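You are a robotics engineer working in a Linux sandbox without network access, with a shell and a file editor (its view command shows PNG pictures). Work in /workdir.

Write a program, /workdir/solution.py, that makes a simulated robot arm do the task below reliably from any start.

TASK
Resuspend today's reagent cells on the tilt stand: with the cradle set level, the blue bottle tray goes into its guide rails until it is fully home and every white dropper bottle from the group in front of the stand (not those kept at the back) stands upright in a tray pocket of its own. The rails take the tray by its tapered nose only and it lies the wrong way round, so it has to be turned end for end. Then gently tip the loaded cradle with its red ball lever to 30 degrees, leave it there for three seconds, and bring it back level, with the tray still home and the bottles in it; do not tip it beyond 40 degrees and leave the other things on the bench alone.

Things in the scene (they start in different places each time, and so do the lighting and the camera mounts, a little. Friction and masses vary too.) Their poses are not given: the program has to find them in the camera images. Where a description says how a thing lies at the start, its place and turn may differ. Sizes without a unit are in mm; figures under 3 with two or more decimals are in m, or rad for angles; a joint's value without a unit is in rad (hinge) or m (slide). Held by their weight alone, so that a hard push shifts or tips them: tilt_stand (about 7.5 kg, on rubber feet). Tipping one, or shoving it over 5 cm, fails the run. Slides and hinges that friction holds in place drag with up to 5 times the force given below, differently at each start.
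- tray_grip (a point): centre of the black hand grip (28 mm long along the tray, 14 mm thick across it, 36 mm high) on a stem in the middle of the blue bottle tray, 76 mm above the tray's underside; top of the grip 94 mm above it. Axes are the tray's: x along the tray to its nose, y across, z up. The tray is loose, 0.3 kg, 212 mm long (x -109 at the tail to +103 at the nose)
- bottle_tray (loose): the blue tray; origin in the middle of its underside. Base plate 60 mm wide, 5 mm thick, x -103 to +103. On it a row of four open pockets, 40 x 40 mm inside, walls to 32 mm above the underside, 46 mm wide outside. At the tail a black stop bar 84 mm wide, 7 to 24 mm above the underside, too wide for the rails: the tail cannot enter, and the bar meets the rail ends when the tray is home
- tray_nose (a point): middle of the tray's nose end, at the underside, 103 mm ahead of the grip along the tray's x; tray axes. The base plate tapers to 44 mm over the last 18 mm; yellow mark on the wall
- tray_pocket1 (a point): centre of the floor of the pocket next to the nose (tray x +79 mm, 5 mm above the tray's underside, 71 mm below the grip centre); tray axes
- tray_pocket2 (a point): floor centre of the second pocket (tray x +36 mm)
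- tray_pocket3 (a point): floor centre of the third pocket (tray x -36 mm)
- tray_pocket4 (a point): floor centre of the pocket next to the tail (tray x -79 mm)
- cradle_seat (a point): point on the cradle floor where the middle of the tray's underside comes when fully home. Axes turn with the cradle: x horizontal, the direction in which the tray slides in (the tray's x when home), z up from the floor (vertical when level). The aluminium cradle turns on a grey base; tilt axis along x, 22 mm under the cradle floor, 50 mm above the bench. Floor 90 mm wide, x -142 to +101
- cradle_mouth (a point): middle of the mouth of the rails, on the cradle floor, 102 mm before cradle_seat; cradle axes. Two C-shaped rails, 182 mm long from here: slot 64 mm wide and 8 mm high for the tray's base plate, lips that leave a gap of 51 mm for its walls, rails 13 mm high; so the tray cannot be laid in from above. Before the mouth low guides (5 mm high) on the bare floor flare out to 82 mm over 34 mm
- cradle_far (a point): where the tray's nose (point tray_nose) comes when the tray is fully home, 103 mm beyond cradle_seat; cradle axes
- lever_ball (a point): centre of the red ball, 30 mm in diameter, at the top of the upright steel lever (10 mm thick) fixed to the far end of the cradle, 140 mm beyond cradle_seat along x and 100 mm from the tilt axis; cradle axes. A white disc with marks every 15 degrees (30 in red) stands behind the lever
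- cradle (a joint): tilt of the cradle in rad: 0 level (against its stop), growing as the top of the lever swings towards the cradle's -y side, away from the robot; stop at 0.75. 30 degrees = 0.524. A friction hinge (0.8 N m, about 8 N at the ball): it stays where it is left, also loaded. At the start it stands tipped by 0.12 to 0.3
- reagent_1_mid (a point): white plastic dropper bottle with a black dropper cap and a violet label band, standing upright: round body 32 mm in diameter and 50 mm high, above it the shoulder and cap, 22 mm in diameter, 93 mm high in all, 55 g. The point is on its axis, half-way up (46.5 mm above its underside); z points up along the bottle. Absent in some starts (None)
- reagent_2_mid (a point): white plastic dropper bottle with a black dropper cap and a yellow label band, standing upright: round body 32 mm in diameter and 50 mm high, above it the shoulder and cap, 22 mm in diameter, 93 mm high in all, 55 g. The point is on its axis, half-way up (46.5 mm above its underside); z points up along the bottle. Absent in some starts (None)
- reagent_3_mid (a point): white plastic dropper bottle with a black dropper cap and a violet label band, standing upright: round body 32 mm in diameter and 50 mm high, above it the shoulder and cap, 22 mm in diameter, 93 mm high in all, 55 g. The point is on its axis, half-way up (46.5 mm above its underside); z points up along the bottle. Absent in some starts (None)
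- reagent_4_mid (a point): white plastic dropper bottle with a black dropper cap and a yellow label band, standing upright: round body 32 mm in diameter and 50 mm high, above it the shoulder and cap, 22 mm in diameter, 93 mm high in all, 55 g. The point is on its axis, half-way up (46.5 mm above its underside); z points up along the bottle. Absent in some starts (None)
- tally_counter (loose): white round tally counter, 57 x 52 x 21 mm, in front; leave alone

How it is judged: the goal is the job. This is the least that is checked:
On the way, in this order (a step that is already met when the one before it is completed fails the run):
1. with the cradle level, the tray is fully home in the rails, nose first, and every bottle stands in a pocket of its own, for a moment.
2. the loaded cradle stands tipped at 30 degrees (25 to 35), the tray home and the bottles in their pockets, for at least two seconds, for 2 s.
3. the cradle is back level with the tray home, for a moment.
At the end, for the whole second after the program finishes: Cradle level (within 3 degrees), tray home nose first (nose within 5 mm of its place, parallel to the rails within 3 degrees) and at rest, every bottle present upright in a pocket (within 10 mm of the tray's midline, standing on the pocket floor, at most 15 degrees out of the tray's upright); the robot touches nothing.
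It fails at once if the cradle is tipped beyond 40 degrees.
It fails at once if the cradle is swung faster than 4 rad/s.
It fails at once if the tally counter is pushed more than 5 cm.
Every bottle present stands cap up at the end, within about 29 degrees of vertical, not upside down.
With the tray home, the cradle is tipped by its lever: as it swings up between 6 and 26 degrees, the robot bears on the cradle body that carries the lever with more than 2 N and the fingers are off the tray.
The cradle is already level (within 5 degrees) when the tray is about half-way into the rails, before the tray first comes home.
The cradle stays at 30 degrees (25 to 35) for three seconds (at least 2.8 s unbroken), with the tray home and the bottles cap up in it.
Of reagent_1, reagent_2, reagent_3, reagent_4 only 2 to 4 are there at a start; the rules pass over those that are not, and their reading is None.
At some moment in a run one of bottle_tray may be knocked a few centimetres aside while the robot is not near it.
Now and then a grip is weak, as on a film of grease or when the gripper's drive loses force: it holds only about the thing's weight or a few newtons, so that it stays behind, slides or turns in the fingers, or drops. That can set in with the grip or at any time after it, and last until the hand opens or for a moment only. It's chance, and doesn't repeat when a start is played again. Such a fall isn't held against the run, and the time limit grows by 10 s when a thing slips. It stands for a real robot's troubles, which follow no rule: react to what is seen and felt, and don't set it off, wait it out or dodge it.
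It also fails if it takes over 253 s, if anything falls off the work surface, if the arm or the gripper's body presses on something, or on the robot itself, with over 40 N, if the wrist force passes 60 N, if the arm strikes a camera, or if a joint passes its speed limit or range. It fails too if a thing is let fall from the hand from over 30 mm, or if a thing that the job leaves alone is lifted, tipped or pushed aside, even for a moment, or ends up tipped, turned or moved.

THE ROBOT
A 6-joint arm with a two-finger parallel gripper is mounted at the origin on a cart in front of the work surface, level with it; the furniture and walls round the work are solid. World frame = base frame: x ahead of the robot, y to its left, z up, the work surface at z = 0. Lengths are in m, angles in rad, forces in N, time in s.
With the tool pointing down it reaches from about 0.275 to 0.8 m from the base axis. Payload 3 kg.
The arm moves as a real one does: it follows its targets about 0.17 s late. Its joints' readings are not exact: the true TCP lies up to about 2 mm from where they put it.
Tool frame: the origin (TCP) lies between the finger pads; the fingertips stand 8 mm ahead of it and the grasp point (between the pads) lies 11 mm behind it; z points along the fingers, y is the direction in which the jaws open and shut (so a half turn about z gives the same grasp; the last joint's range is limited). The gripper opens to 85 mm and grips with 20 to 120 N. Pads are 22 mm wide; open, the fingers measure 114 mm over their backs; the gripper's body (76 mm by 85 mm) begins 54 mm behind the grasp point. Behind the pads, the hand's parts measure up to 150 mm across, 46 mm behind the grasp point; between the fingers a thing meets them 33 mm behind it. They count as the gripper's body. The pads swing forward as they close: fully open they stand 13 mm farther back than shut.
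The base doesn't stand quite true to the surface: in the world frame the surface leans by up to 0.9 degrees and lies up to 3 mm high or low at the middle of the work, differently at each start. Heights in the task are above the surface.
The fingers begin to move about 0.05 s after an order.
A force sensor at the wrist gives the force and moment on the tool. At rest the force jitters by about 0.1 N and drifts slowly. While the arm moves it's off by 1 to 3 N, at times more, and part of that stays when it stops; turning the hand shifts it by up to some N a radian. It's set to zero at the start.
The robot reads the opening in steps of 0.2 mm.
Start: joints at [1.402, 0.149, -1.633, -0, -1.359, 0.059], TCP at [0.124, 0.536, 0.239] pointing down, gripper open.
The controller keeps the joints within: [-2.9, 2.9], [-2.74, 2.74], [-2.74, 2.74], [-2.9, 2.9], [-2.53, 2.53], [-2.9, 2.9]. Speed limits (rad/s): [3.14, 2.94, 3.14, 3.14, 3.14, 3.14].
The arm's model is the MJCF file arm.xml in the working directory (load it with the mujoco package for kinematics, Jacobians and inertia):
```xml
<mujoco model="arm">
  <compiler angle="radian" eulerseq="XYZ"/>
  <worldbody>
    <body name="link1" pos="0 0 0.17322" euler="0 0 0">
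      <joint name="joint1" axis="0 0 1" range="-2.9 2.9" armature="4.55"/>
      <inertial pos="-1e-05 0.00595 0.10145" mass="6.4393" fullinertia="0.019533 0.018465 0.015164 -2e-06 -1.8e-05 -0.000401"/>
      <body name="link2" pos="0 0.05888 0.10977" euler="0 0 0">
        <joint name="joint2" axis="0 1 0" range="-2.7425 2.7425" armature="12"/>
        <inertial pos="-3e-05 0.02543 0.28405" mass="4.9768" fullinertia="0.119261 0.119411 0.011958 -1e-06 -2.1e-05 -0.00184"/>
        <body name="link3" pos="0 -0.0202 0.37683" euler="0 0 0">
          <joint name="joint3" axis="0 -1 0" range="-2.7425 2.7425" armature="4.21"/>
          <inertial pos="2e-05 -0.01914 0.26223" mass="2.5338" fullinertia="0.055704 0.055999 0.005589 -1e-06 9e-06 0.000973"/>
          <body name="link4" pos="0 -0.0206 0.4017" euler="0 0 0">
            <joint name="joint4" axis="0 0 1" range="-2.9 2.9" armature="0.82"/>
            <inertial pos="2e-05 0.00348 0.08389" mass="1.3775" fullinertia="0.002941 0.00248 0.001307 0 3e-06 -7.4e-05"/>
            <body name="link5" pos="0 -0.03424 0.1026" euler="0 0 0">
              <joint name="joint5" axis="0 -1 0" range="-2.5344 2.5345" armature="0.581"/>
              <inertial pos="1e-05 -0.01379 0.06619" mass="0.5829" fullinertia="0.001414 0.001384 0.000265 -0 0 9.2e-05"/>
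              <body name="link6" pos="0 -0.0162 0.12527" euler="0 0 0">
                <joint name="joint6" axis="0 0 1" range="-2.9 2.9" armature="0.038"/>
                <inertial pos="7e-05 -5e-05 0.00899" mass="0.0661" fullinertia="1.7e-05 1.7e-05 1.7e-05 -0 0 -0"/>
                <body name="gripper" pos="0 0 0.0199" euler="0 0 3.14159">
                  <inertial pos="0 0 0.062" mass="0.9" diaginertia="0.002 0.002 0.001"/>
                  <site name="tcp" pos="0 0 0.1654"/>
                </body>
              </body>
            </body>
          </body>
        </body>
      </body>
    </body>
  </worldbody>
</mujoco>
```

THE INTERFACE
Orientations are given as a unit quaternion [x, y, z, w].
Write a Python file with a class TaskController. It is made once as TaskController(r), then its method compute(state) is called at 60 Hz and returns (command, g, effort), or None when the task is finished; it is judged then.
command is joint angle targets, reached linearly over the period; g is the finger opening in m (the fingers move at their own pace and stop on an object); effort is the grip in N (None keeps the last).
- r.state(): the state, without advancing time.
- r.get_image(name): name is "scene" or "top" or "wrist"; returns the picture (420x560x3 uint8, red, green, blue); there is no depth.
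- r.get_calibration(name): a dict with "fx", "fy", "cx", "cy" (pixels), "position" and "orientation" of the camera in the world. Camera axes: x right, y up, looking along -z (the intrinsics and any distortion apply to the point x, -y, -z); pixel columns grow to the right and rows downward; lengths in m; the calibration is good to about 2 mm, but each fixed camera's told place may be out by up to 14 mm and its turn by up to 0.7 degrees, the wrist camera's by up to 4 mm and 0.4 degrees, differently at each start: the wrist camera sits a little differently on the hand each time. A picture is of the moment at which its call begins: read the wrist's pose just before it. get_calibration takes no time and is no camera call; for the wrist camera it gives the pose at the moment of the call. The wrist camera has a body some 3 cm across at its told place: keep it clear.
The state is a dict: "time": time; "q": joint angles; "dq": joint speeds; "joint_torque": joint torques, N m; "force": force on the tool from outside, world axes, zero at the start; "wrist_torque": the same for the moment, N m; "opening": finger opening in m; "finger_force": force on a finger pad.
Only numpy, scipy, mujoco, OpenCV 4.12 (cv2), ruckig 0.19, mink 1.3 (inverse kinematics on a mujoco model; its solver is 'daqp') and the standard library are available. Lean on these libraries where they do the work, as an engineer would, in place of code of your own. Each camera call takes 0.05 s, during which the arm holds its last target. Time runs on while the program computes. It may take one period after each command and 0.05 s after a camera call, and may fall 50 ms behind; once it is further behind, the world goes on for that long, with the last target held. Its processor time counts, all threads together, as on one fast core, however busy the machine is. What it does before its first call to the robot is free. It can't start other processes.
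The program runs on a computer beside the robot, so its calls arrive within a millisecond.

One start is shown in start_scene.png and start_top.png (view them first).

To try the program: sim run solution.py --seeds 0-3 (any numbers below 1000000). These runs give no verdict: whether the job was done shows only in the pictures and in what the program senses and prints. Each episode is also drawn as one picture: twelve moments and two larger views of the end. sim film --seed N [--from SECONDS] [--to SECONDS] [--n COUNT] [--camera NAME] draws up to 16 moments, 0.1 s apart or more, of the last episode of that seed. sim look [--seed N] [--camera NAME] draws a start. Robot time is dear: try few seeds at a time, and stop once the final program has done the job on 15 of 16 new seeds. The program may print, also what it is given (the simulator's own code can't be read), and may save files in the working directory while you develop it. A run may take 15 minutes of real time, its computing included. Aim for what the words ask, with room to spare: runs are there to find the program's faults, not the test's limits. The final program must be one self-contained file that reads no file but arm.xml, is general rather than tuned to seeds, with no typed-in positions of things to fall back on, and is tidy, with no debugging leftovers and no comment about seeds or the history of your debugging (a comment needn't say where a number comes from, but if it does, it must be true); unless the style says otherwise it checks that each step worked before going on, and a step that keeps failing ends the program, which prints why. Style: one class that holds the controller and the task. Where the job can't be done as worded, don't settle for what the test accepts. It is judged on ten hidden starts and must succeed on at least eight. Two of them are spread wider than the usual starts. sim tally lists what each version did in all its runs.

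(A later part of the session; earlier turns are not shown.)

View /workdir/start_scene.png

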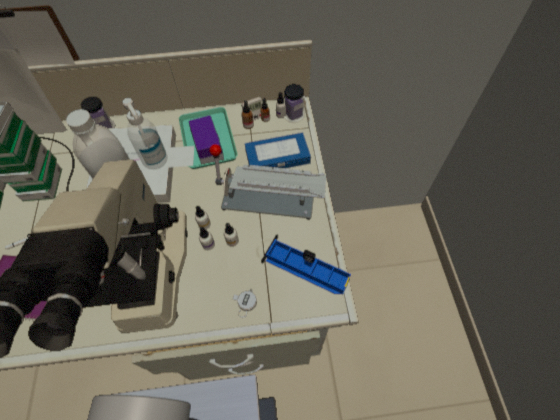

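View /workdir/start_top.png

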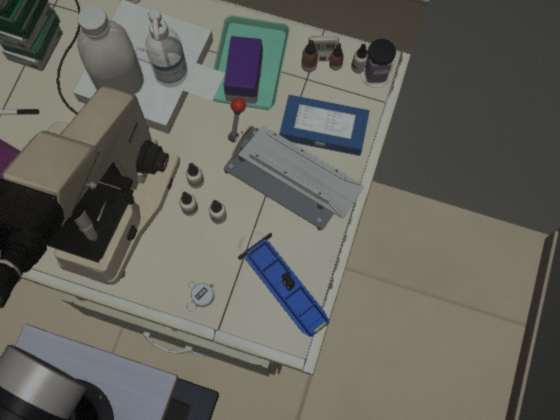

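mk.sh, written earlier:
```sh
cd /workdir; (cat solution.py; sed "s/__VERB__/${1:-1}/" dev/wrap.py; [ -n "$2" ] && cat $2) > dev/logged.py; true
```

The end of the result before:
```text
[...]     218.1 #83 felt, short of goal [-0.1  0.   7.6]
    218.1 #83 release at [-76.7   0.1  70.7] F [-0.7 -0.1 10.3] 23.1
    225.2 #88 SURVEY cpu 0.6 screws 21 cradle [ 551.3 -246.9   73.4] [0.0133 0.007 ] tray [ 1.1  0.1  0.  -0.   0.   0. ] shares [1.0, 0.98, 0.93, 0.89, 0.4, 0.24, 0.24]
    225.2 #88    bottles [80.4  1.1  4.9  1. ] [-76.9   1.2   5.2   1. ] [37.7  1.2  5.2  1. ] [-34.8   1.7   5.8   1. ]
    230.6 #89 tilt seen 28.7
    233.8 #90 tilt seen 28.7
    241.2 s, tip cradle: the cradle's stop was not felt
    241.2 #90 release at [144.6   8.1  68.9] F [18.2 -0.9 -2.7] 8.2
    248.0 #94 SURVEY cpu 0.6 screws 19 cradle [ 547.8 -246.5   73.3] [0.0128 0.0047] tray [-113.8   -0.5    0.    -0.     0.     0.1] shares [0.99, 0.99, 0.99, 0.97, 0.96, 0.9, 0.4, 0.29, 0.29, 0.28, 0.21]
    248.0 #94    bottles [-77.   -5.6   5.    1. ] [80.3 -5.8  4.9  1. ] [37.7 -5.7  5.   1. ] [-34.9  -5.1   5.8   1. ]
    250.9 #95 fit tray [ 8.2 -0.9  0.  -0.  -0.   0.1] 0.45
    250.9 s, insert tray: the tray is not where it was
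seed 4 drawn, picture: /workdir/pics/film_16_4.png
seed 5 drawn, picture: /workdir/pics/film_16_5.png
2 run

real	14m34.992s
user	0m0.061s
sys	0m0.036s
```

```bash
cd /workdir; PYTHONPATH=dev python - <<'E'
from ed import Ed
e=Ed()
e.s=e.s.replace("stop_felt","levelled")
e.between("    def _swing(self","    # The tray\n",'''    def _swing(self, angle, rate, stop_force=LEVER_FORCE):
        """Turn the hand about the tilt axis, until stop_force or until it is past level."""
        axis = self.level @ PIVOT
        start = inv(axis) @ self.hand
        along = np.cross((np.copysign(1, angle), 0, 0), start[:3, 3]) @ start[:3, :3]
        along /= norm(along)
        drags = []

        def ended():
            force = self.state["force"] - self.free_force
            drags.append(-force @ self.hand[:3, :3] @ along)
            _, y, z = apply(inv(axis) @ self._fk(self.state["q"]), (0, 0, -BALL_DEPTH))
            past_level = angle < 0 and np.arctan2(-y, z) + LEVER_PLAY < -0.025
            return past_level or np.mean(drags[-3:]) > stop_force or norm(force) > LEVER_FORCE + 4

        yield from self._follow(
            lambda s: axis @ pose(axes="X", angles=s * angle) @ start, abs(angle), rate, 0.6,
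            ended, soft=np.eye(3) - np.outer(along, along))
        if abs(angle) > 0.06 and rate > 0.1:
            self.lever_drag = np.median(drags[len(drags) // 2:])

    def _swing_to_stop(self, tilt):
        """Creep onto the stop: little more than the hinge's drag would shift the stand."""
        if tilt > 0.03:
            yield from self._swing(0.01 - tilt, 0.25)
        yield from self._swing(-0.18, 0.04, min(self.lever_drag + 4, LEVER_FORCE))
        self.levelled = True

''')
e("np.pi - lean)) @ pose((0, 0, 0.006))","np.pi - lean)) @ pose((0, 0, BALL_DEPTH))")
e("LEVER_PLAY = 0.02 ","BALL_DEPTH = 0.006      # how far behind the TCP the ball is taken\nLEVER_PLAY = 0.02 ")
e("for play in (LEVER_PLAY, 0, 0, 0):","for lead in (2 * LEVER_PLAY, 0, 0, 0):      # the pads' play and the arm's give")
e("TIP_ANGLE - tilt + play","TIP_ANGLE - tilt + lead")
e('''        best = max((self.cradle @ pose((x, 0, 0)) for x in np.arange(0, -0.21, -0.003)),
                   key=lambda tray: self._share(views[-1:], TRAY_SHAPE[1:], tray)
                   + self._share(views[-1:], GRIP_SHAPE, tray))
        best, best_share = self._fit(views[-1:], self._tray_shape(best), best, (0, 1, 5), reach=4)
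''','''        def evidence(tray):
            return sum(weight * self._hits([view], shape, tray).sum()
                       for weight, view in zip((1, 2), views[-2:])
                       for shape in (self._tray_shape(tray), GRIP_SHAPE))

        best = max((self.cradle @ pose((x, 0, 0)) for x in np.arange(0.001, -0.21, -0.0025)),
                   key=evidence)
        best, best_share = self._fit(views[-2:], self._tray_shape(best), best, (0, 1, 5), reach=4)
''')
e('''    def _share(self, views, shape, frame):
        hits = np.concatenate([self._edges(view, shape, frame, 3)[3] for view in views])
''','''    def _hits(self, views, shape, frame):
        return np.concatenate([self._edges(view, shape, frame, 3)[3] for view in views])

    def _share(self, views, shape, frame):
        hits = self._hits(views, shape, frame)
''')
e("                self.effort = LIGHT_GRIP    # lets the thing slide if it lands early\n","")
e.save()
E
cat > dev/replay.py <<'E'
from off import *
import glob,re
for f in sorted(glob.glob('dev/runs/[0-9]*/log.txt')):
  run=f.split('/')[2]
  if run=='120567': continue
  for l in open(f):
    if 'SURVEY' in l:
        k=int(l.split()[1][1:]);order=[k-2,k,k-1,k-3] if run in('114235','93387') else range(k-3,k+1)
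        vs=[V(run,i) for i in order]
        c.cradle=c._best_cradle(vs,[c._turned(c.level,a) for a in np.arange(-.04,.75,.02)]);c._fit_cradle(vs,5);n=c._fit_cradle(vs,2);c.level=c.cradle
        t=time.time();T=c._find_tray(vs);t=time.time()-t
        xs=np.arange(0.001,-.21,-.0025);ev=np.array([sum(w*c._hits([v],s,c.cradle@pose((x,0,0))).sum() for w,v in zip((1,2),vs[-2:]) for s in (c._tray_shape(c.cradle@pose((x,0,0))),GRIP_SHAPE)) for x in xs]);i=ev.argmax()
        print(run,k,six(inv(c.cradle)@T),round(c._share(vs[-2:] if c._in_rails(T) else vs[1:3],c._tray_shape(T),T),2),ev[i],ev[abs(xs-xs[i])>.006].max(),round(t,1))
E
python dev/replay.py; python -c "
import sys;sys.path.insert(0,'dev')
from off import *
V(119152,48);trace(119152,111.3,112.0,1)"
```

```text
102335 11 [-87.  178.7 -77.4   0.1  -0.  178.3] 0.86 0 0 1.1
102335 22 [ 1.2  0.1 -0.   0.   0.   0.1] 0.8 473 296 0.5
102335 26 [ 1.3  0.   0.  -0.  -0.   0. ] 0.78 468 288 0.8
102335 35 [1.3 0.  0.  0.  0.  0. ] 0.78 473 295 0.8
102335 39 [ 1.3 -0.   0.   0.   0.   0. ] 0.77 470 298 0.4
102335 43 [ 1.3  0.   0.   0.  -0.   0.1] 0.79 470 291 0.5
102335 47 [1.3 0.  0.  0.  0.  0.1] 0.78 465 297 0.4
102335 51 [ 1.4 -0.  -0.   0.   0.   0. ] 0.77 469 297 0.4
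114235 11 [-163.9  179.3  -74.9    0.4    2.2 -176. ] 0.92 0 0 1.0
114235 22 [-21.9  -0.1  -0.   -0.    0.    0. ] 0.89 386 335 0.8
114235 27 [ 1.2 -0.1 -0.   0.   0.  -0. ] 0.86 414 315 0.8
114235 41 [ 1.3 -0.1  0.   0.   0.   0. ] 0.87 405 310 0.4
114235 47 [ 1.2 -0.3  0.  -0.  -0.  -0.1] 0.78 350 272 0.5
119152 11 [-136.5  145.2  -78.6   -0.6    0.3  173. ] 0.88 0 0 0.8
119152 20 [-136.2  146.   -78.5   -0.1   -0.1  173. ] 0.88 0 0 0.8
119152 31 [-138.   147.1  -78.    -0.3    0.4   -7. ] 0.93 0 0 0.9
119152 42 [ 1.1  0.1  0.  -0.  -0.   0. ] 0.8 442 276 0.5
119152 48 [ 1.2  0.1  0.   0.  -0.   0. ] 0.77 436 270 0.5
119152 56 [ 1.1  0.1 -0.   0.   0.   0.1] 0.79 448 272 0.8
119152 80 [ 1.1  0.1  0.  -0.   0.  -0.1] 0.76 427 279 0.8
119152 86 [ 1.2 -0.5  0.   0.  -0.  -0.1] 0.73 382 258 0.4
119152 91 [ 1.2 -0.5  0.  -0.  -0.  -0.1] 0.74 391 256 0.4
119152 97 [ 1.3 -0.4 -0.   0.  -0.  -0.1] 0.73 386 258 0.4
83572 11 [-138.7  101.9  -76.6   -0.2    3.  -174.7] 0.85 0 0 0.8
83572 15 [-133.8  103.   -77.1   -0.6   -0.8 -177. ] 0.88 0 0 1.4
83572 19 [-133.3  102.9  -77.7    0.1    0.2 -177.1] 0.87 0 0 1.2
83572 28 [-133.1  103.4  -77.8   -0.4   -0.9 -177. ] 0.88 0 0 0.8
83572 39 [-134.8  104.2  -77.7   -0.2    0.9    3. ] 0.92 0 0 0.9
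83572 50 [ 1.1  0.1  0.  -0.   0.   0. ] 0.81 477 299 0.4
83572 56 [ 1.1  0.1  0.   0.  -0.   0. ] 0.81 468 293 0.4
83572 64 [ 1.1  0.1  0.  -0.   0.   0. ] 0.8 469 296 0.4
83572 88 [ 1.1  0.1  0.  -0.   0.   0. ] 0.81 468 297 0.5
83572 94 [ 1.1 -0.3  0.  -0.   0.   0. ] 0.74 384 264 0.7
90856 11 [-175.1  163.1  -79.2   -1.9   -0.1  165.4] 0.91 0 0 1.1
90856 22 [0.4 0.4 0.  0.  0.  0. ] 0.73 371 243 0.7
90856 26 [ 0.4  0.4 -0.   0.   0.   0. ] 0.72 372 243 0.7
90856 35 [0.5 0.4 0.  0.  0.  0. ] 0.71 376 242 0.5
90856 44 [0.5 0.4 0.  0.  0.  0. ] 0.71 368 241 0.4
90856 48 [ 0.5  0.3  0.   0.  -0.   0. ] 0.7 370 244 0.5
90856 57 [0.5 0.3 0.  0.  0.  0.1] 0.7 376 259 0.4
90856 61 [ 0.5  0.3  0.  -0.  -0.   0. ] 0.71 373 255 0.4
93387 11 [-169.   149.3  -78.2   -1.6    1.   169. ] 0.91 0 0 0.7
93387 22 [ 0.5 -0.3 -0.   0.  -0.  -0.1] 0.82 343 289 0.4
93387 46 [ 0.7 -0.4  0.   0.  -0.   0. ] 0.81 352 305 0.4
93387 53 [ 0.6 -0.3  0.   0.   0.  -0. ] 0.71 313 259 0.4

111.31 [111.7 178.8  -4.3] [111.7 178.8  -5.7] [ 5.7 -5.3 -0.5] 21.5 22.0
111.33 [111.7 178.8  -4.4] [111.7 178.8  -5.8] [ 5.8 -5.5 -0.5] 21.5 22.0
111.34 [111.7 178.8  -4.5] [111.7 178.8  -5.9] [ 5.9 -5.6 -0.6] 21.5 22.0
111.36 [111.7 178.8  -4.7] [111.7 178.8  -6.1] [ 5.8 -5.6 -0.7] 21.5 22.0
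111.38 [111.7 178.8  -4.8] [111.7 178.8  -6.2] [ 5.8 -5.6 -0.7] 21.5 22.0
111.39 [111.7 178.8  -4.9] [111.7 178.8  -6.3] [ 5.6 -5.6 -0.8] 21.5 22.0
111.41 [111.7 178.8  -5.1] [111.7 178.8  -6.5] [ 5.6 -5.4 -0.7] 21.5 22.0
111.42 [111.7 178.8  -5.2] [111.7 178.8  -6.6] [ 5.5 -5.4 -0.6] 21.5 22.0
111.44 [111.7 178.8  -5.3] [111.7 178.8  -6.7] [ 5.6 -5.5 -0.9] 21.5 22.0
111.46 [111.7 178.8  -5.5] [111.7 178.8  -6.9] [ 5.5 -5.5 -0.7] 21.5 22.0
111.47 [111.7 178.8  -5.6] [111.7 178.8  -7. ] [ 5.3 -5.5 -0.6] 21.5 22.0
111.49 [111.7 178.8  -5.7] [111.7 178.8  -7.1] [ 5.1 -5.2 -0.5] 21.5 22.0
111.51 [111.7 178.8  -5.9] [111.7 178.8  -7.3] [ 5.3 -5.3 -0.7] 21.5 22.0
111.53 [111.7 178.8  -6. ] [111.7 178.8  -7.4] [ 5.2 -5.3 -0.8] 21.5 22.0
111.54 [111.7 178.8  -6.1] [111.7 178.8  -7.5] [ 5.4 -5.3 -0.7] 21.5 22.0
111.56 [111.7 178.8  -6.3] [111.7 178.8  -7.7] [ 5.4 -5.3 -0.5] 21.5 22.0
111.58 [111.7 178.8  -6.4] [111.7 178.8  -7.8] [ 5.6 -5.3 -0.5] 21.5 22.0
111.59 [111.7 178.8  -6.5] [111.7 178.8  -7.9] [ 5.6 -5.2 -0.5] 21.5 22.0
111.61 [111.7 178.8  -6.7] [111.7 178.8  -8.1] [ 5.7 -5.2 -0.6] 21.5 22.0
111.62 [111.7 178.8  -6.8] [111.7 178.8  -8.2] [ 5.6 -4.9 -0.5] 21.5 22.0
111.64 [111.7 178.8  -6.9] [111.7 178.8  -8.3] [ 5.7 -5.  -0.5] 21.5 22.0
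111.66 [111.7 178.8  -7.1] [111.7 178.8  -8.5] [ 5.5 -4.9 -0.5] 21.5 22.0
111.67 [111.7 178.8  -7.2] [111.7 178.8  -8.6] [ 5.5 -5.  -0.6] 21.5 22.0
111.69 [111.7 178.8  -7.3] [111.7 178.8  -8.7] [ 5.5 -5.1 -0.5] 21.5 22.0
111.71 [111.7 178.8  -7.5] [111.7 178.8  -8.9] [ 5.7 -5.2 -0.7] 21.5 22.0
111.72 [111.7 178.8  -7.6] [111.7 178.8  -9. ] [ 5.6 -5.2 -0.7] 21.5 22.0
111.74 [111.7 178.8  -7.7] [111.7 178.8  -9.1] [ 5.5 -5.1 -0.5] 21.5 22.0
111.76 [111.7 178.8  -7.9] [111.7 178.7  -9.3] [ 5.7 -5.1 -0.4] 21.5 22.0
111.78 [111.7 178.8  -8. ] [111.7 178.7  -9.4] [ 5.7 -5.  -0.5] 21.5 22.0
111.79 [111.7 178.7  -8.1] [111.7 178.7  -9.5] [ 5.6 -5.  -0.7] 21.5 22.0
111.81 [111.7 178.7  -8.3] [111.7 178.7  -9.7] [ 5.7 -5.1 -0.7] 21.5 22.0
111.83 [111.7 178.7  -8.4] [111.7 178.7  -9.8] [ 5.6 -5.1 -0. ] 21.5 22.0
111.84 [111.7 178.7  -8.4] [111.7 178.7  -8.4] [ 5.4 -4.3  7.3] 21.5 22.7
111.86 [111.7 178.6  -8.5] [111.7 178.7  -8.4] [ 5.4 -3.2 13.1] 21.5 23.2
111.88 [111.7 178.6  -8.5] [111.7 178.7  -8.4] [ 5.6 -3.1 15.8] 21.5 23.4
111.89 [111.7 178.6  -8.5] [111.7 178.7  -8.4] [ 5.6 -3.1 17. ] 21.5 23.5
111.91 [111.7 178.6  -8.5] [111.7 178.7  -8.4] [ 5.5 -3.  16.8] 21.5 23.5
111.92 [111.7 178.6  -8.5] [111.7 178.7  -8.4] [ 5.5 -3.1 16.8] 21.5 23.5
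111.94 [111.7 178.6  -8.5] [111.7 178.7  -8.4] [ 5.4 -3.1 16.9] 21.5 23.5
111.96 [111.7 178.6  -8.5] [111.7 178.7  -8.4] [ 5.5 -3.  16.8] 21.5 23.5
111.97 [111.7 178.6  -8.5] [111.7 178.7  -8.4] [ 5.4 -3.  16.8] 21.5 23.5
111.99 [111.7 178.6  -8.5] [111.7 178.7  -8.4] [ 5.4 -3.  16.8] 21.5 23.5
```

```bash
cd /workdir; PYTHONPATH=dev python - <<'E'
from ed import Ed
e=Ed()
e('''                if self.hand[2, 3] > self.refuge[2, 3] + 0.045:
                    yield from self._move(self._raised(self.refuge, 0.045), 0.15)
                yield from self._set_down(self.refuge, margin=0.012)''','''                yield from self._set_down(self.refuge)''')
e.between("    def _set_down(self","        yield from self._release()\n\n    def _rise",'''    def _set_down(self, hand):
        """Lower the held thing until it stands, and let go. It may have slid in the fingers."""
        if self.hand[2, 3] > hand[2, 3] + 0.03:
            yield from self._move(self._raised(hand, 0.03), 0.15)
        if not (yield from self._feel(self._raised(hand, 0.004), 0.02, 5.0)):
            yield from self._feel(self._raised(hand, -0.006), 0.008, 3.0)
''')
e("self._set_down(drop, margin=0.008)","self._set_down(drop)")
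e('''self._raised(pick, 0.035), 0.15)
        if (yield from self._feel(pick, 0.02, 6.0)):''','''self._raised(pick, 0.032), 0.15)
        if (yield from self._feel(pick, 0.014, 5.0)):''')
e("if best_share > 0.7:","if best_share > 0.65:")
e.save()
E
sh dev/mk.sh 1; time sim run dev/logged.py --seeds 5,7,8,9 | grep -v -e inhand -e ' mark ' -e 'survey start' -e 'fit cap' -e felt -e 'grip 0.02'
```

```text
seed 5: ran (147.28 s, 2.68 s of it while the program computed)
  peaks (forces smoothed over 0.04 s; joint_speed as a share of its limit): {'wrist_N': 18.46, 'joint_speed': 0.5}
  printed:
    /workdir/dev/runs/83572
    16.0 #7 stand [ 565.3 -249.1   72.4   11.3    7.8   76.6] tilt 0.221 mount [-1.6  3.6 -3.4 -0.1 -0.  -0.3] ball [ 0.6159 -0.1229  0.148 ] [ 0.6135 -0.1177  0.1505]
    21.5 #7 swing [-0.2111  0.25  ] None drag 9.2
    22.8 #7 swing [-0.18   0.04  13.158] None drag 9.2
    22.8 #7 release at [145.1  -0.1  69.7] F [11.8 -3.2 -6.5] 5.6
    29.6 #11 SURVEY cpu 0.6 screws 25 cradle [ 560.9 -248.    73. ] [0.0143 0.013 ] tray [-143.6  100.   -76.7   -0.2    3.9 -171.8] shares [1.0, 0.99, 0.98, 0.96, 0.58, 0.37, 0.27, 0.21]
    29.6 #11    bottles [ 13.6 111.1 -72.7   1. ] [ 80.  108.8 -72.7   1. ] [153.8 175.9 -72.7   1. ] [ 49.4 163.9 -73.3   1. ]
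    32.4 #13 fit tray [ 0.6  0.3  2.   2.9 -0.6 -0. ] 0.89
    32.4 #13 fit tray [ 0.  -0.1 -0.4 -0.  -0.   0. ] 0.89
    33.7 #14 fit tray [-2.3  0.4  0.  -0.  -0.  -0. ] 0.73
    35.3 #14 grip 0.013386 60.3 gave [ 0.  -0.  -0.1] F [-1.   0.2  5.5] q [ 2.38 -0.38  1.74  0.01  1.05 -2.25]
    48.3 #18 release at [ 2.1  0.  65.2] F [-1.9 -9.3 -2.5] 58.9
    56.5 #22 SURVEY cpu 0.4 screws 22 cradle [ 560.9 -248.    73.1] [0.0143 0.0098] tray [ 1.1  0.1 -0.  -0.  -0.   0.1] shares [1.0, 0.99, 0.98, 0.97, 0.42, 0.21]
    56.5 #22    bottles [ 79.9 109.1 -72.7   1. ] [ 49.2 164.  -72.6   1. ] [153.7 176.2 -72.5   1. ] [ 13.4 111.2 -72.3   1. ]
    67.6 #26 release at [79.8  0.2 63.9] F [-0.   0.   2.1] 11.2
    73.0 s, load bottles: the grip has gone weak
    76.1 #29 release at [ 48.4 162.9 -13.2] F [ 0.  -0.5  1.8] 14.7
    83.1 #33 SURVEY cpu 0.5 screws 22 cradle [ 560.9 -248.    73.2] [0.0143 0.0082] tray [ 1.2  0.1  0.   0.  -0.   0.1] shares [0.99, 0.98, 0.96, 0.92, 0.36]
    83.1 #33    bottles [80.   1.1  5.   1. ] [153.8 176.1 -72.4   1. ] [ 13.5 111.3 -72.4   1. ] [ 48.6 163.9 -72.8   1. ]
    93.8 #37 release at [37.3  0.1 69.6] F [-0.5  0.1  8.2] 22.7
    105.2 #42 release at [-35.    0.1  69.6] F [-0.5  0.4  7.4] 24.2
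    118.1 #47 release at [-76.5  -0.1  70.6] F [-0.8 -0.4  6.1] 22.7
    125.5 #52 SURVEY cpu 0.8 screws 21 cradle [ 560.9 -248.    73.3] [0.0143 0.008 ] tray [ 1.2  0.1  0.  -0.   0.   0.1] shares [0.99, 0.99, 0.96, 0.9, 0.37, 0.36, 0.24, 0.23]
    125.5 #52    bottles [-77.2   0.8   5.2   1. ] [80.   1.   4.9  1. ] [37.1  0.9  5.2  1. ] [-34.4   1.4   5.9   1. ]
    130.8 #52 swing [0.5636 0.25  ] None drag 7.5
    131.0 #53 tilt seen 29.8
    134.1 #54 tilt seen 29.8
    136.9 #54 swing [-0.5497  0.25  ] None drag 11.2
    139.1 #54 swing [-0.18   0.04  15.167] None drag 11.2
    139.1 #54 release at [144.2   1.1  70.5] F [13.4 -1.7 -5.4] 5.7
    146.0 #58 SURVEY cpu 0.7 screws 20 cradle [ 560.9 -248.    73.4] [0.0144 0.0097] tray [ 1.2 -0.5  0.   0.   0.  -0.1] shares [1.0, 0.99, 0.99, 0.9, 0.38, 0.3, 0.28, 0.25, 0.24, 0.17]
    146.0 #58    bottles [-77.2  -5.4   5.2   1. ] [80.1 -5.7  4.7  1. ] [37.1 -5.5  5.   1. ] [-34.4  -5.    5.9   1. ]
    Done: 4 bottles loaded, tipped and level again.
seed 7: ran (136.17 s, 4.19 s of it while the program computed)
  peaks (forces smoothed over 0.04 s; joint_speed as a share of its limit): {'wrist_N': 20.41, 'joint_speed': 0.5}
  printed:
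    /workdir/dev/runs/93003
    16.3 #7 stand [ 594.5 -220.4   75.3   15.3    9.2   66.2] tilt 0.294 mount [ 0.7  0.1 -1.5  0.  -0.1 -0. ] ball [ 0.6731 -0.0988  0.148 ] [ 0.6706 -0.1017  0.1515]
    21.9 #7 swing [-0.284  0.25 ] None drag 9.4
    23.2 #7 swing [-0.18    0.04   13.3912] None drag 9.4
    23.2 #7 release at [141.6  -0.4  69. ] F [12.6 -2.9 -6.8] 5.2
    30.1 #11 SURVEY cpu 0.7 screws 24 cradle [ 588.9 -217.7   76.2] [0.0112 0.0094] tray [-167.4  192.7  -76.7    0.1    2.7 -170.3] shares [1.0, 1.0, 1.0, 0.96, 0.24, 0.23, 0.13]
    30.1 #11    bottles [-11.1 184.2 -74.    1. ] [ 51.8 205.9 -73.9   1. ] [ 12.1 112.1 -73.1   1. ] [102.2 166.  -73.7   1. ]
    33.1 #13 fit tray [ 0.1  1.   0.1  2.3 -0.4  0.1] 0.89
    33.1 #13 fit tray [-0.  -0.1 -0.1  0.  -0.  -0. ] 0.89
    34.5 #14 fit tray [-2.2  0.4 -0.  -0.   0.  -0.1] 0.91
    36.1 #14 grip 0.013386 60.8 gave [ 0.   0.  -0.5] F [-2.1 -1.1 12. ] q [ 2.36 -0.11  2.06  0.01  0.99 -2.12]
    49.4 #18 release at [ 1.6 -0.2 66.2] F [-2.7 -9.9 -6.1] 58.4
    57.8 #22 SURVEY cpu 0.9 screws 19 cradle [ 589.1 -217.9   76.3] [0.0112 0.0015] tray [ 1.   0.   0.   0.  -0.   0.1] shares [1.0, 1.0, 0.99, 0.95, 0.35, 0.33, 0.22]
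    57.8 #22    bottles [ 51.7 206.3 -72.5   1. ] [ 12.1 112.5 -72.3   1. ] [-11.2 184.4 -72.5   1. ] [102.2 166.4 -72.4   1. ]
    69.8 #26 release at [80.3 -0.8 74.4] F [-1.1 -0.7  7.6] 27.7
    81.8 #31 release at [37.3  0.  69.7] F [-0.9  1.1  5.9] 22.9
    93.2 #36 release at [-35.1  -0.1  69.4] F [-1.7  0.2  7.2] 22.6
    105.5 #41 release at [-76.6  -0.2  69.2] F [-0.3  0.2  6.8] 22.7
    113.4 #46 SURVEY cpu 1.5 screws 20 cradle [ 589.  -217.9   76.3] [0.0113 0.0007] tray [ 1.  -0.2 -0.   0.  -0.  -0. ] shares [0.99, 0.98, 0.97, 0.9, 0.56, 0.47, 0.35, 0.34, 0.32, 0.3, 0.27, 0.24, 0.24, 0.21, 0.21]
    113.4 #46    bottles [80.3  0.1  5.1  1. ] [-78.4   0.2   4.7   1. ] [38.3  0.8  5.4  1. ] [-34.7   1.    6.    1. ]
    118.7 #46 swing [0.5636 0.25  ] None drag 9.8
    118.9 #47 tilt seen 29.4
    122.1 #48 tilt seen 29.3
    124.8 #48 swing [-0.5417  0.25  ] None drag 10.6
    127.5 #48 swing [-0.18    0.04   14.5999] None drag 10.6
    127.5 #48 release at [138.    1.   71.3] F [13.7 -1.3 -4. ] 5.5
    134.9 #52 SURVEY cpu 1.3 screws 19 cradle [ 589.  -217.8   76.3] [0.0113 0.0051] tray [ 1.  -0.5  0.   0.  -0.  -0.2] shares [0.99, 0.99, 0.95, 0.88, 0.69, 0.38, 0.33, 0.32, 0.31, 0.3, 0.3, 0.24, 0.24, 0.17, 0.14]
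    134.9 #52    bottles [-78.6  -5.3   4.5   1. ] [80.2 -5.8  5.3  1. ] [38.  -5.6  5.4  1. ] [-34.9  -4.8   5.9   1. ]
    Done: 4 bottles loaded, tipped and level again.
seed 8: ran (135.9 s, 3.58 s of it while the program computed)
  peaks (forces smoothed over 0.04 s; joint_speed as a share of its limit): {'wrist_N': 16.8, 'joint_speed': 0.51}
  printed:
    /workdir/dev/runs/90448
    16.1 #7 stand [ 596.8 -219.5   72.1   11.8    9.4   75.7] tilt 0.244 mount [ 0.5 -0.5 -1.7 -0.  -0.1 -0.3] ball [ 0.6537 -0.0971  0.148 ] [ 0.6486 -0.0879  0.1475]
    21.7 #7 swing [-0.2343  0.25  ] None drag 8.4
    22.8 #7 swing [-0.18    0.04   12.4435] None drag 8.4
    22.8 #7 release at [146.2  -0.3  70.2] F [11.3 -2.9 -4.3] 5.1
    29.9 #11 SURVEY cpu 0.9 screws 24 cradle [ 591.7 -218.3   72.8] [-0.0022  0.0196] tray [-115.1  138.5  -79.5   -0.3    1.4  170. ] shares [1.0, 1.0, 1.0, 1.0, 0.4, 0.35, 0.19]
    29.9 #11    bottles [  9.9 184.2 -74.1   1. ] [ 11.6 110.  -73.5   1. ] [ 99.  204.6 -74.7   1. ] [104.7 141.9 -74.    1. ]
    32.8 #13 fit tray [ 0.7  0.8  3.2 -0.1 -0.6  0. ] 0.92
    32.8 #13 fit tray [ 0.1 -0.1 -0.   0.  -0.   0. ] 0.9
    34.0 #14 fit tray [-2.6  0.6  0.   0.  -0.  -0.1] 0.91
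    35.7 #14 grip 0.013386 60.8 gave [ 0.   0.  -0.6] F [-2.6 -0.9 13.7] q [ 2.48 -0.27  1.86 -0.01  1.02 -1.81]
    48.9 #18 release at [ 2.8  0.3 65.1] F [-1.9 -9.6 -2.5] 58.5
    57.3 #22 SURVEY cpu 0.7 screws 20 cradle [ 591.9 -218.4   72.9] [-0.0022  0.0109] tray [ 1.2  0.1 -0.   0.  -0.  -0. ] shares [1.0, 1.0, 1.0, 0.99, 0.56, 0.41, 0.16]
    57.3 #22    bottles [ 99.1 205.  -73.1   1. ] [  9.9 184.6 -72.7   1. ] [104.8 142.2 -72.9   1. ] [ 11.6 110.3 -72.9   1. ]
    69.1 #26 release at [80.7  0.  69.7] F [-0.9  1.   7.3] 23.4
    82.3 #31 release at [37.3  0.  69.3] F [-1.3  0.5  7.9] 22.4
    94.3 #36 release at [-32.9   0.   69.5] F [-1.4 -1.   5.3] 22.9
    106.6 #41 release at [-76.9   0.1  69.9] F [-0.6  0.6  5.7] 23.0
    114.0 #46 SURVEY cpu 0.8 screws 21 cradle [ 591.9 -218.3   72.9] [-0.0023  0.0129] tray [ 1.2  0.1  0.  -0.  -0.   0. ] shares [1.0, 0.97, 0.97, 0.97, 0.9, 0.45, 0.33, 0.25, 0.23, 0.22, 0.2, 0.17]
    114.0 #46    bottles [-78.2   1.    4.7   1. ] [79.2  1.   4.8  1. ] [37.1  1.   5.3  1. ] [-34.7   1.4   5.9   1. ]
    119.4 #46 swing [0.5636 0.25  ] None drag 6.8
    119.6 #47 tilt seen 30.2
    122.7 #48 tilt seen 30.2
    125.6 #48 swing [-0.5574  0.25  ] None drag 9.5
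    127.2 #48 swing [-0.18    0.04   13.4511] None drag 9.5
    127.2 #48 release at [144.8   0.9  70.2] F [13.  -2.1 -7.7] 5.3
    134.6 #52 SURVEY cpu 1.3 screws 19 cradle [ 591.9 -218.4   72.9] [-0.0023  0.012 ] tray [ 1.3 -0.4  0.   0.   0.  -0.1] shares [0.99, 0.99, 0.99, 0.97, 0.85, 0.46, 0.46, 0.29, 0.29, 0.27, 0.25, 0.23, 0.23, 0.18, 0.17]
    134.6 #52    bottles [-78.1  -5.4   4.7   1. ] [37.2 -5.6  5.4  1. ] [79.3 -5.8  4.9  1. ] [-34.7  -4.9   6.    1. ]
    Done: 4 bottles loaded, tipped and level again.
seed 9: ran (165.12 s, 3.77 s of it while the program computed)
  peaks (forces smoothed over 0.04 s; joint_speed as a share of its limit): {'wrist_N': 17.6, 'joint_speed': 0.5}
  printed:
    /workdir/dev/runs/99028
    16.2 #7 stand [ 576.6 -242.3   71.4    9.9    8.    73.9] tilt 0.207 mount [-1.9 -0.5 -1.  -0.4 -0.1 -0.2] ball [ 0.647 -0.108  0.148] [ 0.6302 -0.1114  0.1467]
    21.7 #7 swing [-0.1969  0.25  ] None drag 9.0
    22.7 #7 swing [-0.18    0.04   12.9609] None drag 9.0
    22.7 #7 release at [141.5  -1.2  68.7] F [11.4 -4.2 -6.6] 4.9
    29.4 #11 SURVEY cpu 0.5 screws 24 cradle [ 572.5 -241.1   72. ] [-0.0071  0.0333] tray [-131.4  160.9  -80.6   -0.1    0.9  170.6] shares [1.0, 1.0, 1.0]
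    29.4 #11    bottles [ 32.8 103.  -70.7   1. ] [143.1 103.4 -70.7   1. ] [141.8 174.9 -69.7   1. ]
    32.5 #11 swing [-0.0233  0.25  ] None drag 9.0
    33.8 #11 swing [-0.18    0.04   12.9609] None drag 9.0
    33.8 #11 release at [141.4  -0.4  72.6] F [10.8 -2.2 -5.8] 4.1
    40.5 #15 SURVEY cpu 0.5 screws 24 cradle [ 572.5 -241.1   72.1] [-0.0071  0.0351] tray [-131.3  160.7  -81.2   -0.4    1.7  170.6] shares [1.0, 1.0, 1.0]
    40.5 #15    bottles [142.  174.8 -70.2   1. ] [ 32.8 102.9 -70.8   1. ] [143.1 103.3 -70.8   1. ]
    43.7 #15 swing [-0.0251  0.25  ] None drag 9.0
    45.0 #15 swing [-0.18    0.04   12.9609] None drag 9.0
    45.0 #15 release at [141.5  -0.5  72.5] F [10.7 -2.  -6. ] 4.3
    51.6 #19 SURVEY cpu 0.4 screws 24 cradle [ 572.5 -241.1   72.2] [-0.0071  0.0348] tray [-175.5  186.3  -81.8   -4.3    1.7  167. ] shares [1.0, 1.0, 1.0]
    51.6 #19    bottles [ 32.9 102.9 -71.    1. ] [143.  103.3 -70.7   1. ] [141.9 174.7 -70.    1. ]
    54.7 #19 swing [-0.0248  0.25  ] None drag 9.0
    56.0 #19 swing [-0.18    0.04   12.9609] None drag 9.0
    56.0 #19 release at [141.4  -0.5  72.5] F [10.7 -2.1 -5.9] 4.4
    62.6 #23 SURVEY cpu 0.5 screws 24 cradle [ 572.5 -241.1   72.3] [-0.0071  0.0354] tray [-175.8  186.3  -81.7   -2.6    2.2  167. ] shares [1.0, 1.0, 1.0]
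    62.6 #23    bottles [ 32.8 102.9 -71.    1. ] [141.8 174.6 -69.9   1. ] [143.1 103.2 -70.8   1. ]
    65.7 #23 swing [-0.0254  0.25  ] None drag 9.0
    67.0 #23 swing [-0.18    0.04   12.9609] None drag 9.0
    67.0 #23 release at [141.4  -0.5  72.5] F [10.4 -2.3 -6.8] 4.2
    73.5 #27 SURVEY cpu 0.4 screws 25 cradle [ 572.5 -241.1   72.4] [-0.007   0.0287] tray [-175.5  186.9  -80.5   -3.9    1.5  167. ] shares [1.0, 1.0, 1.0]
    73.5 #27    bottles [ 32.9 103.5 -73.8   1. ] [143.2 103.8 -74.1   1. ] [142.1 175.3 -75.3   1. ]
    76.5 #29 fit tray [ 0.4  0.6  2.4  0.2 -2.8  0.1] 0.86
    76.5 #29 fit tray [ 0.1 -0.1  0.2 -0.  -0.  -0. ] 0.87
    77.8 #30 fit tray [-2.5  0.4 -0.   0.   0.   0. ] 0.91
    79.4 #30 grip 0.013386 61.2 gave [-0.   0.  -0.6] F [-2.   0.2 13.4] q [ 2.28 -0.22  1.93 -0.03  1.02 -1.91]
    92.6 #34 release at [ 2.3  0.2 65.1] F [ -2.  -10.9  -3.2] 58.5
    101.0 #38 SURVEY cpu 0.6 screws 23 cradle [ 572.8 -241.2   72.5] [-0.007   0.0175] tray [1.1 0.1 0.  0.  0.  0.1] shares [1.0, 1.0, 1.0]
    101.0 #38    bottles [143.2 104.2 -73.3   1. ] [ 32.8 103.8 -72.9   1. ] [141.7 175.7 -73.1   1. ]
    111.7 #42 release at [37.3  0.  72.4] F [-0.7  0.6  7.4] 26.4
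    123.7 #47 release at [-33.6  -0.   69.3] F [-1.3 -0.7  6.5] 22.7
    136.1 #52 release at [-76.7  -0.   70.4] F [-1.7 -0.5  6.2] 22.6
    143.2 #57 SURVEY cpu 0.5 screws 22 cradle [ 572.7 -241.2   72.6] [-0.007  0.02 ] tray [ 1.1  0.1 -0.  -0.   0.  -0. ] shares [0.99, 0.97, 0.97, 0.88, 0.25, 0.24]
    143.2 #57    bottles [-78.    1.1   4.4   1. ] [37.7  1.2  4.8  1. ] [-35.5   1.5   5.6   1. ]
    148.5 #57 swing [0.5636 0.25  ] None drag 10.4
    148.7 #58 tilt seen 29.6
    151.9 #59 tilt seen 29.6
    154.7 #59 swing [-0.5468  0.25  ] None drag 9.8
    156.9 #59 swing [-0.18    0.04   13.8459] None drag 9.8
    156.9 #59 release at [141.1   1.   69.1] F [12.3 -6.5 -8.4] 5.2
    163.8 #63 SURVEY cpu 0.7 screws 19 cradle [ 572.7 -241.2   72.6] [-0.0069  0.0206] tray [ 1.2 -0.4 -0.  -0.   0.  -0.1] shares [1.0, 0.94, 0.93, 0.38, 0.29, 0.25, 0.23, 0.2]
    163.8 #63    bottles [-78.   -5.1   4.6   1. ] [37.9 -5.2  5.   1. ] [-35.5  -4.6   5.5   1. ]
    Done: 3 bottles loaded, tipped and level again.
seed 5 drawn, picture: /workdir/pics/film_20_5.png
seed 7 drawn, picture: /workdir/pics/film_20_7.png
seed 8 drawn, picture: /workdir/pics/film_20_8.png
seed 9 drawn, picture: /workdir/pics/film_20_9.png
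4 run

real	8m27.114s
user	0m0.078s
sys	0m0.017s
```

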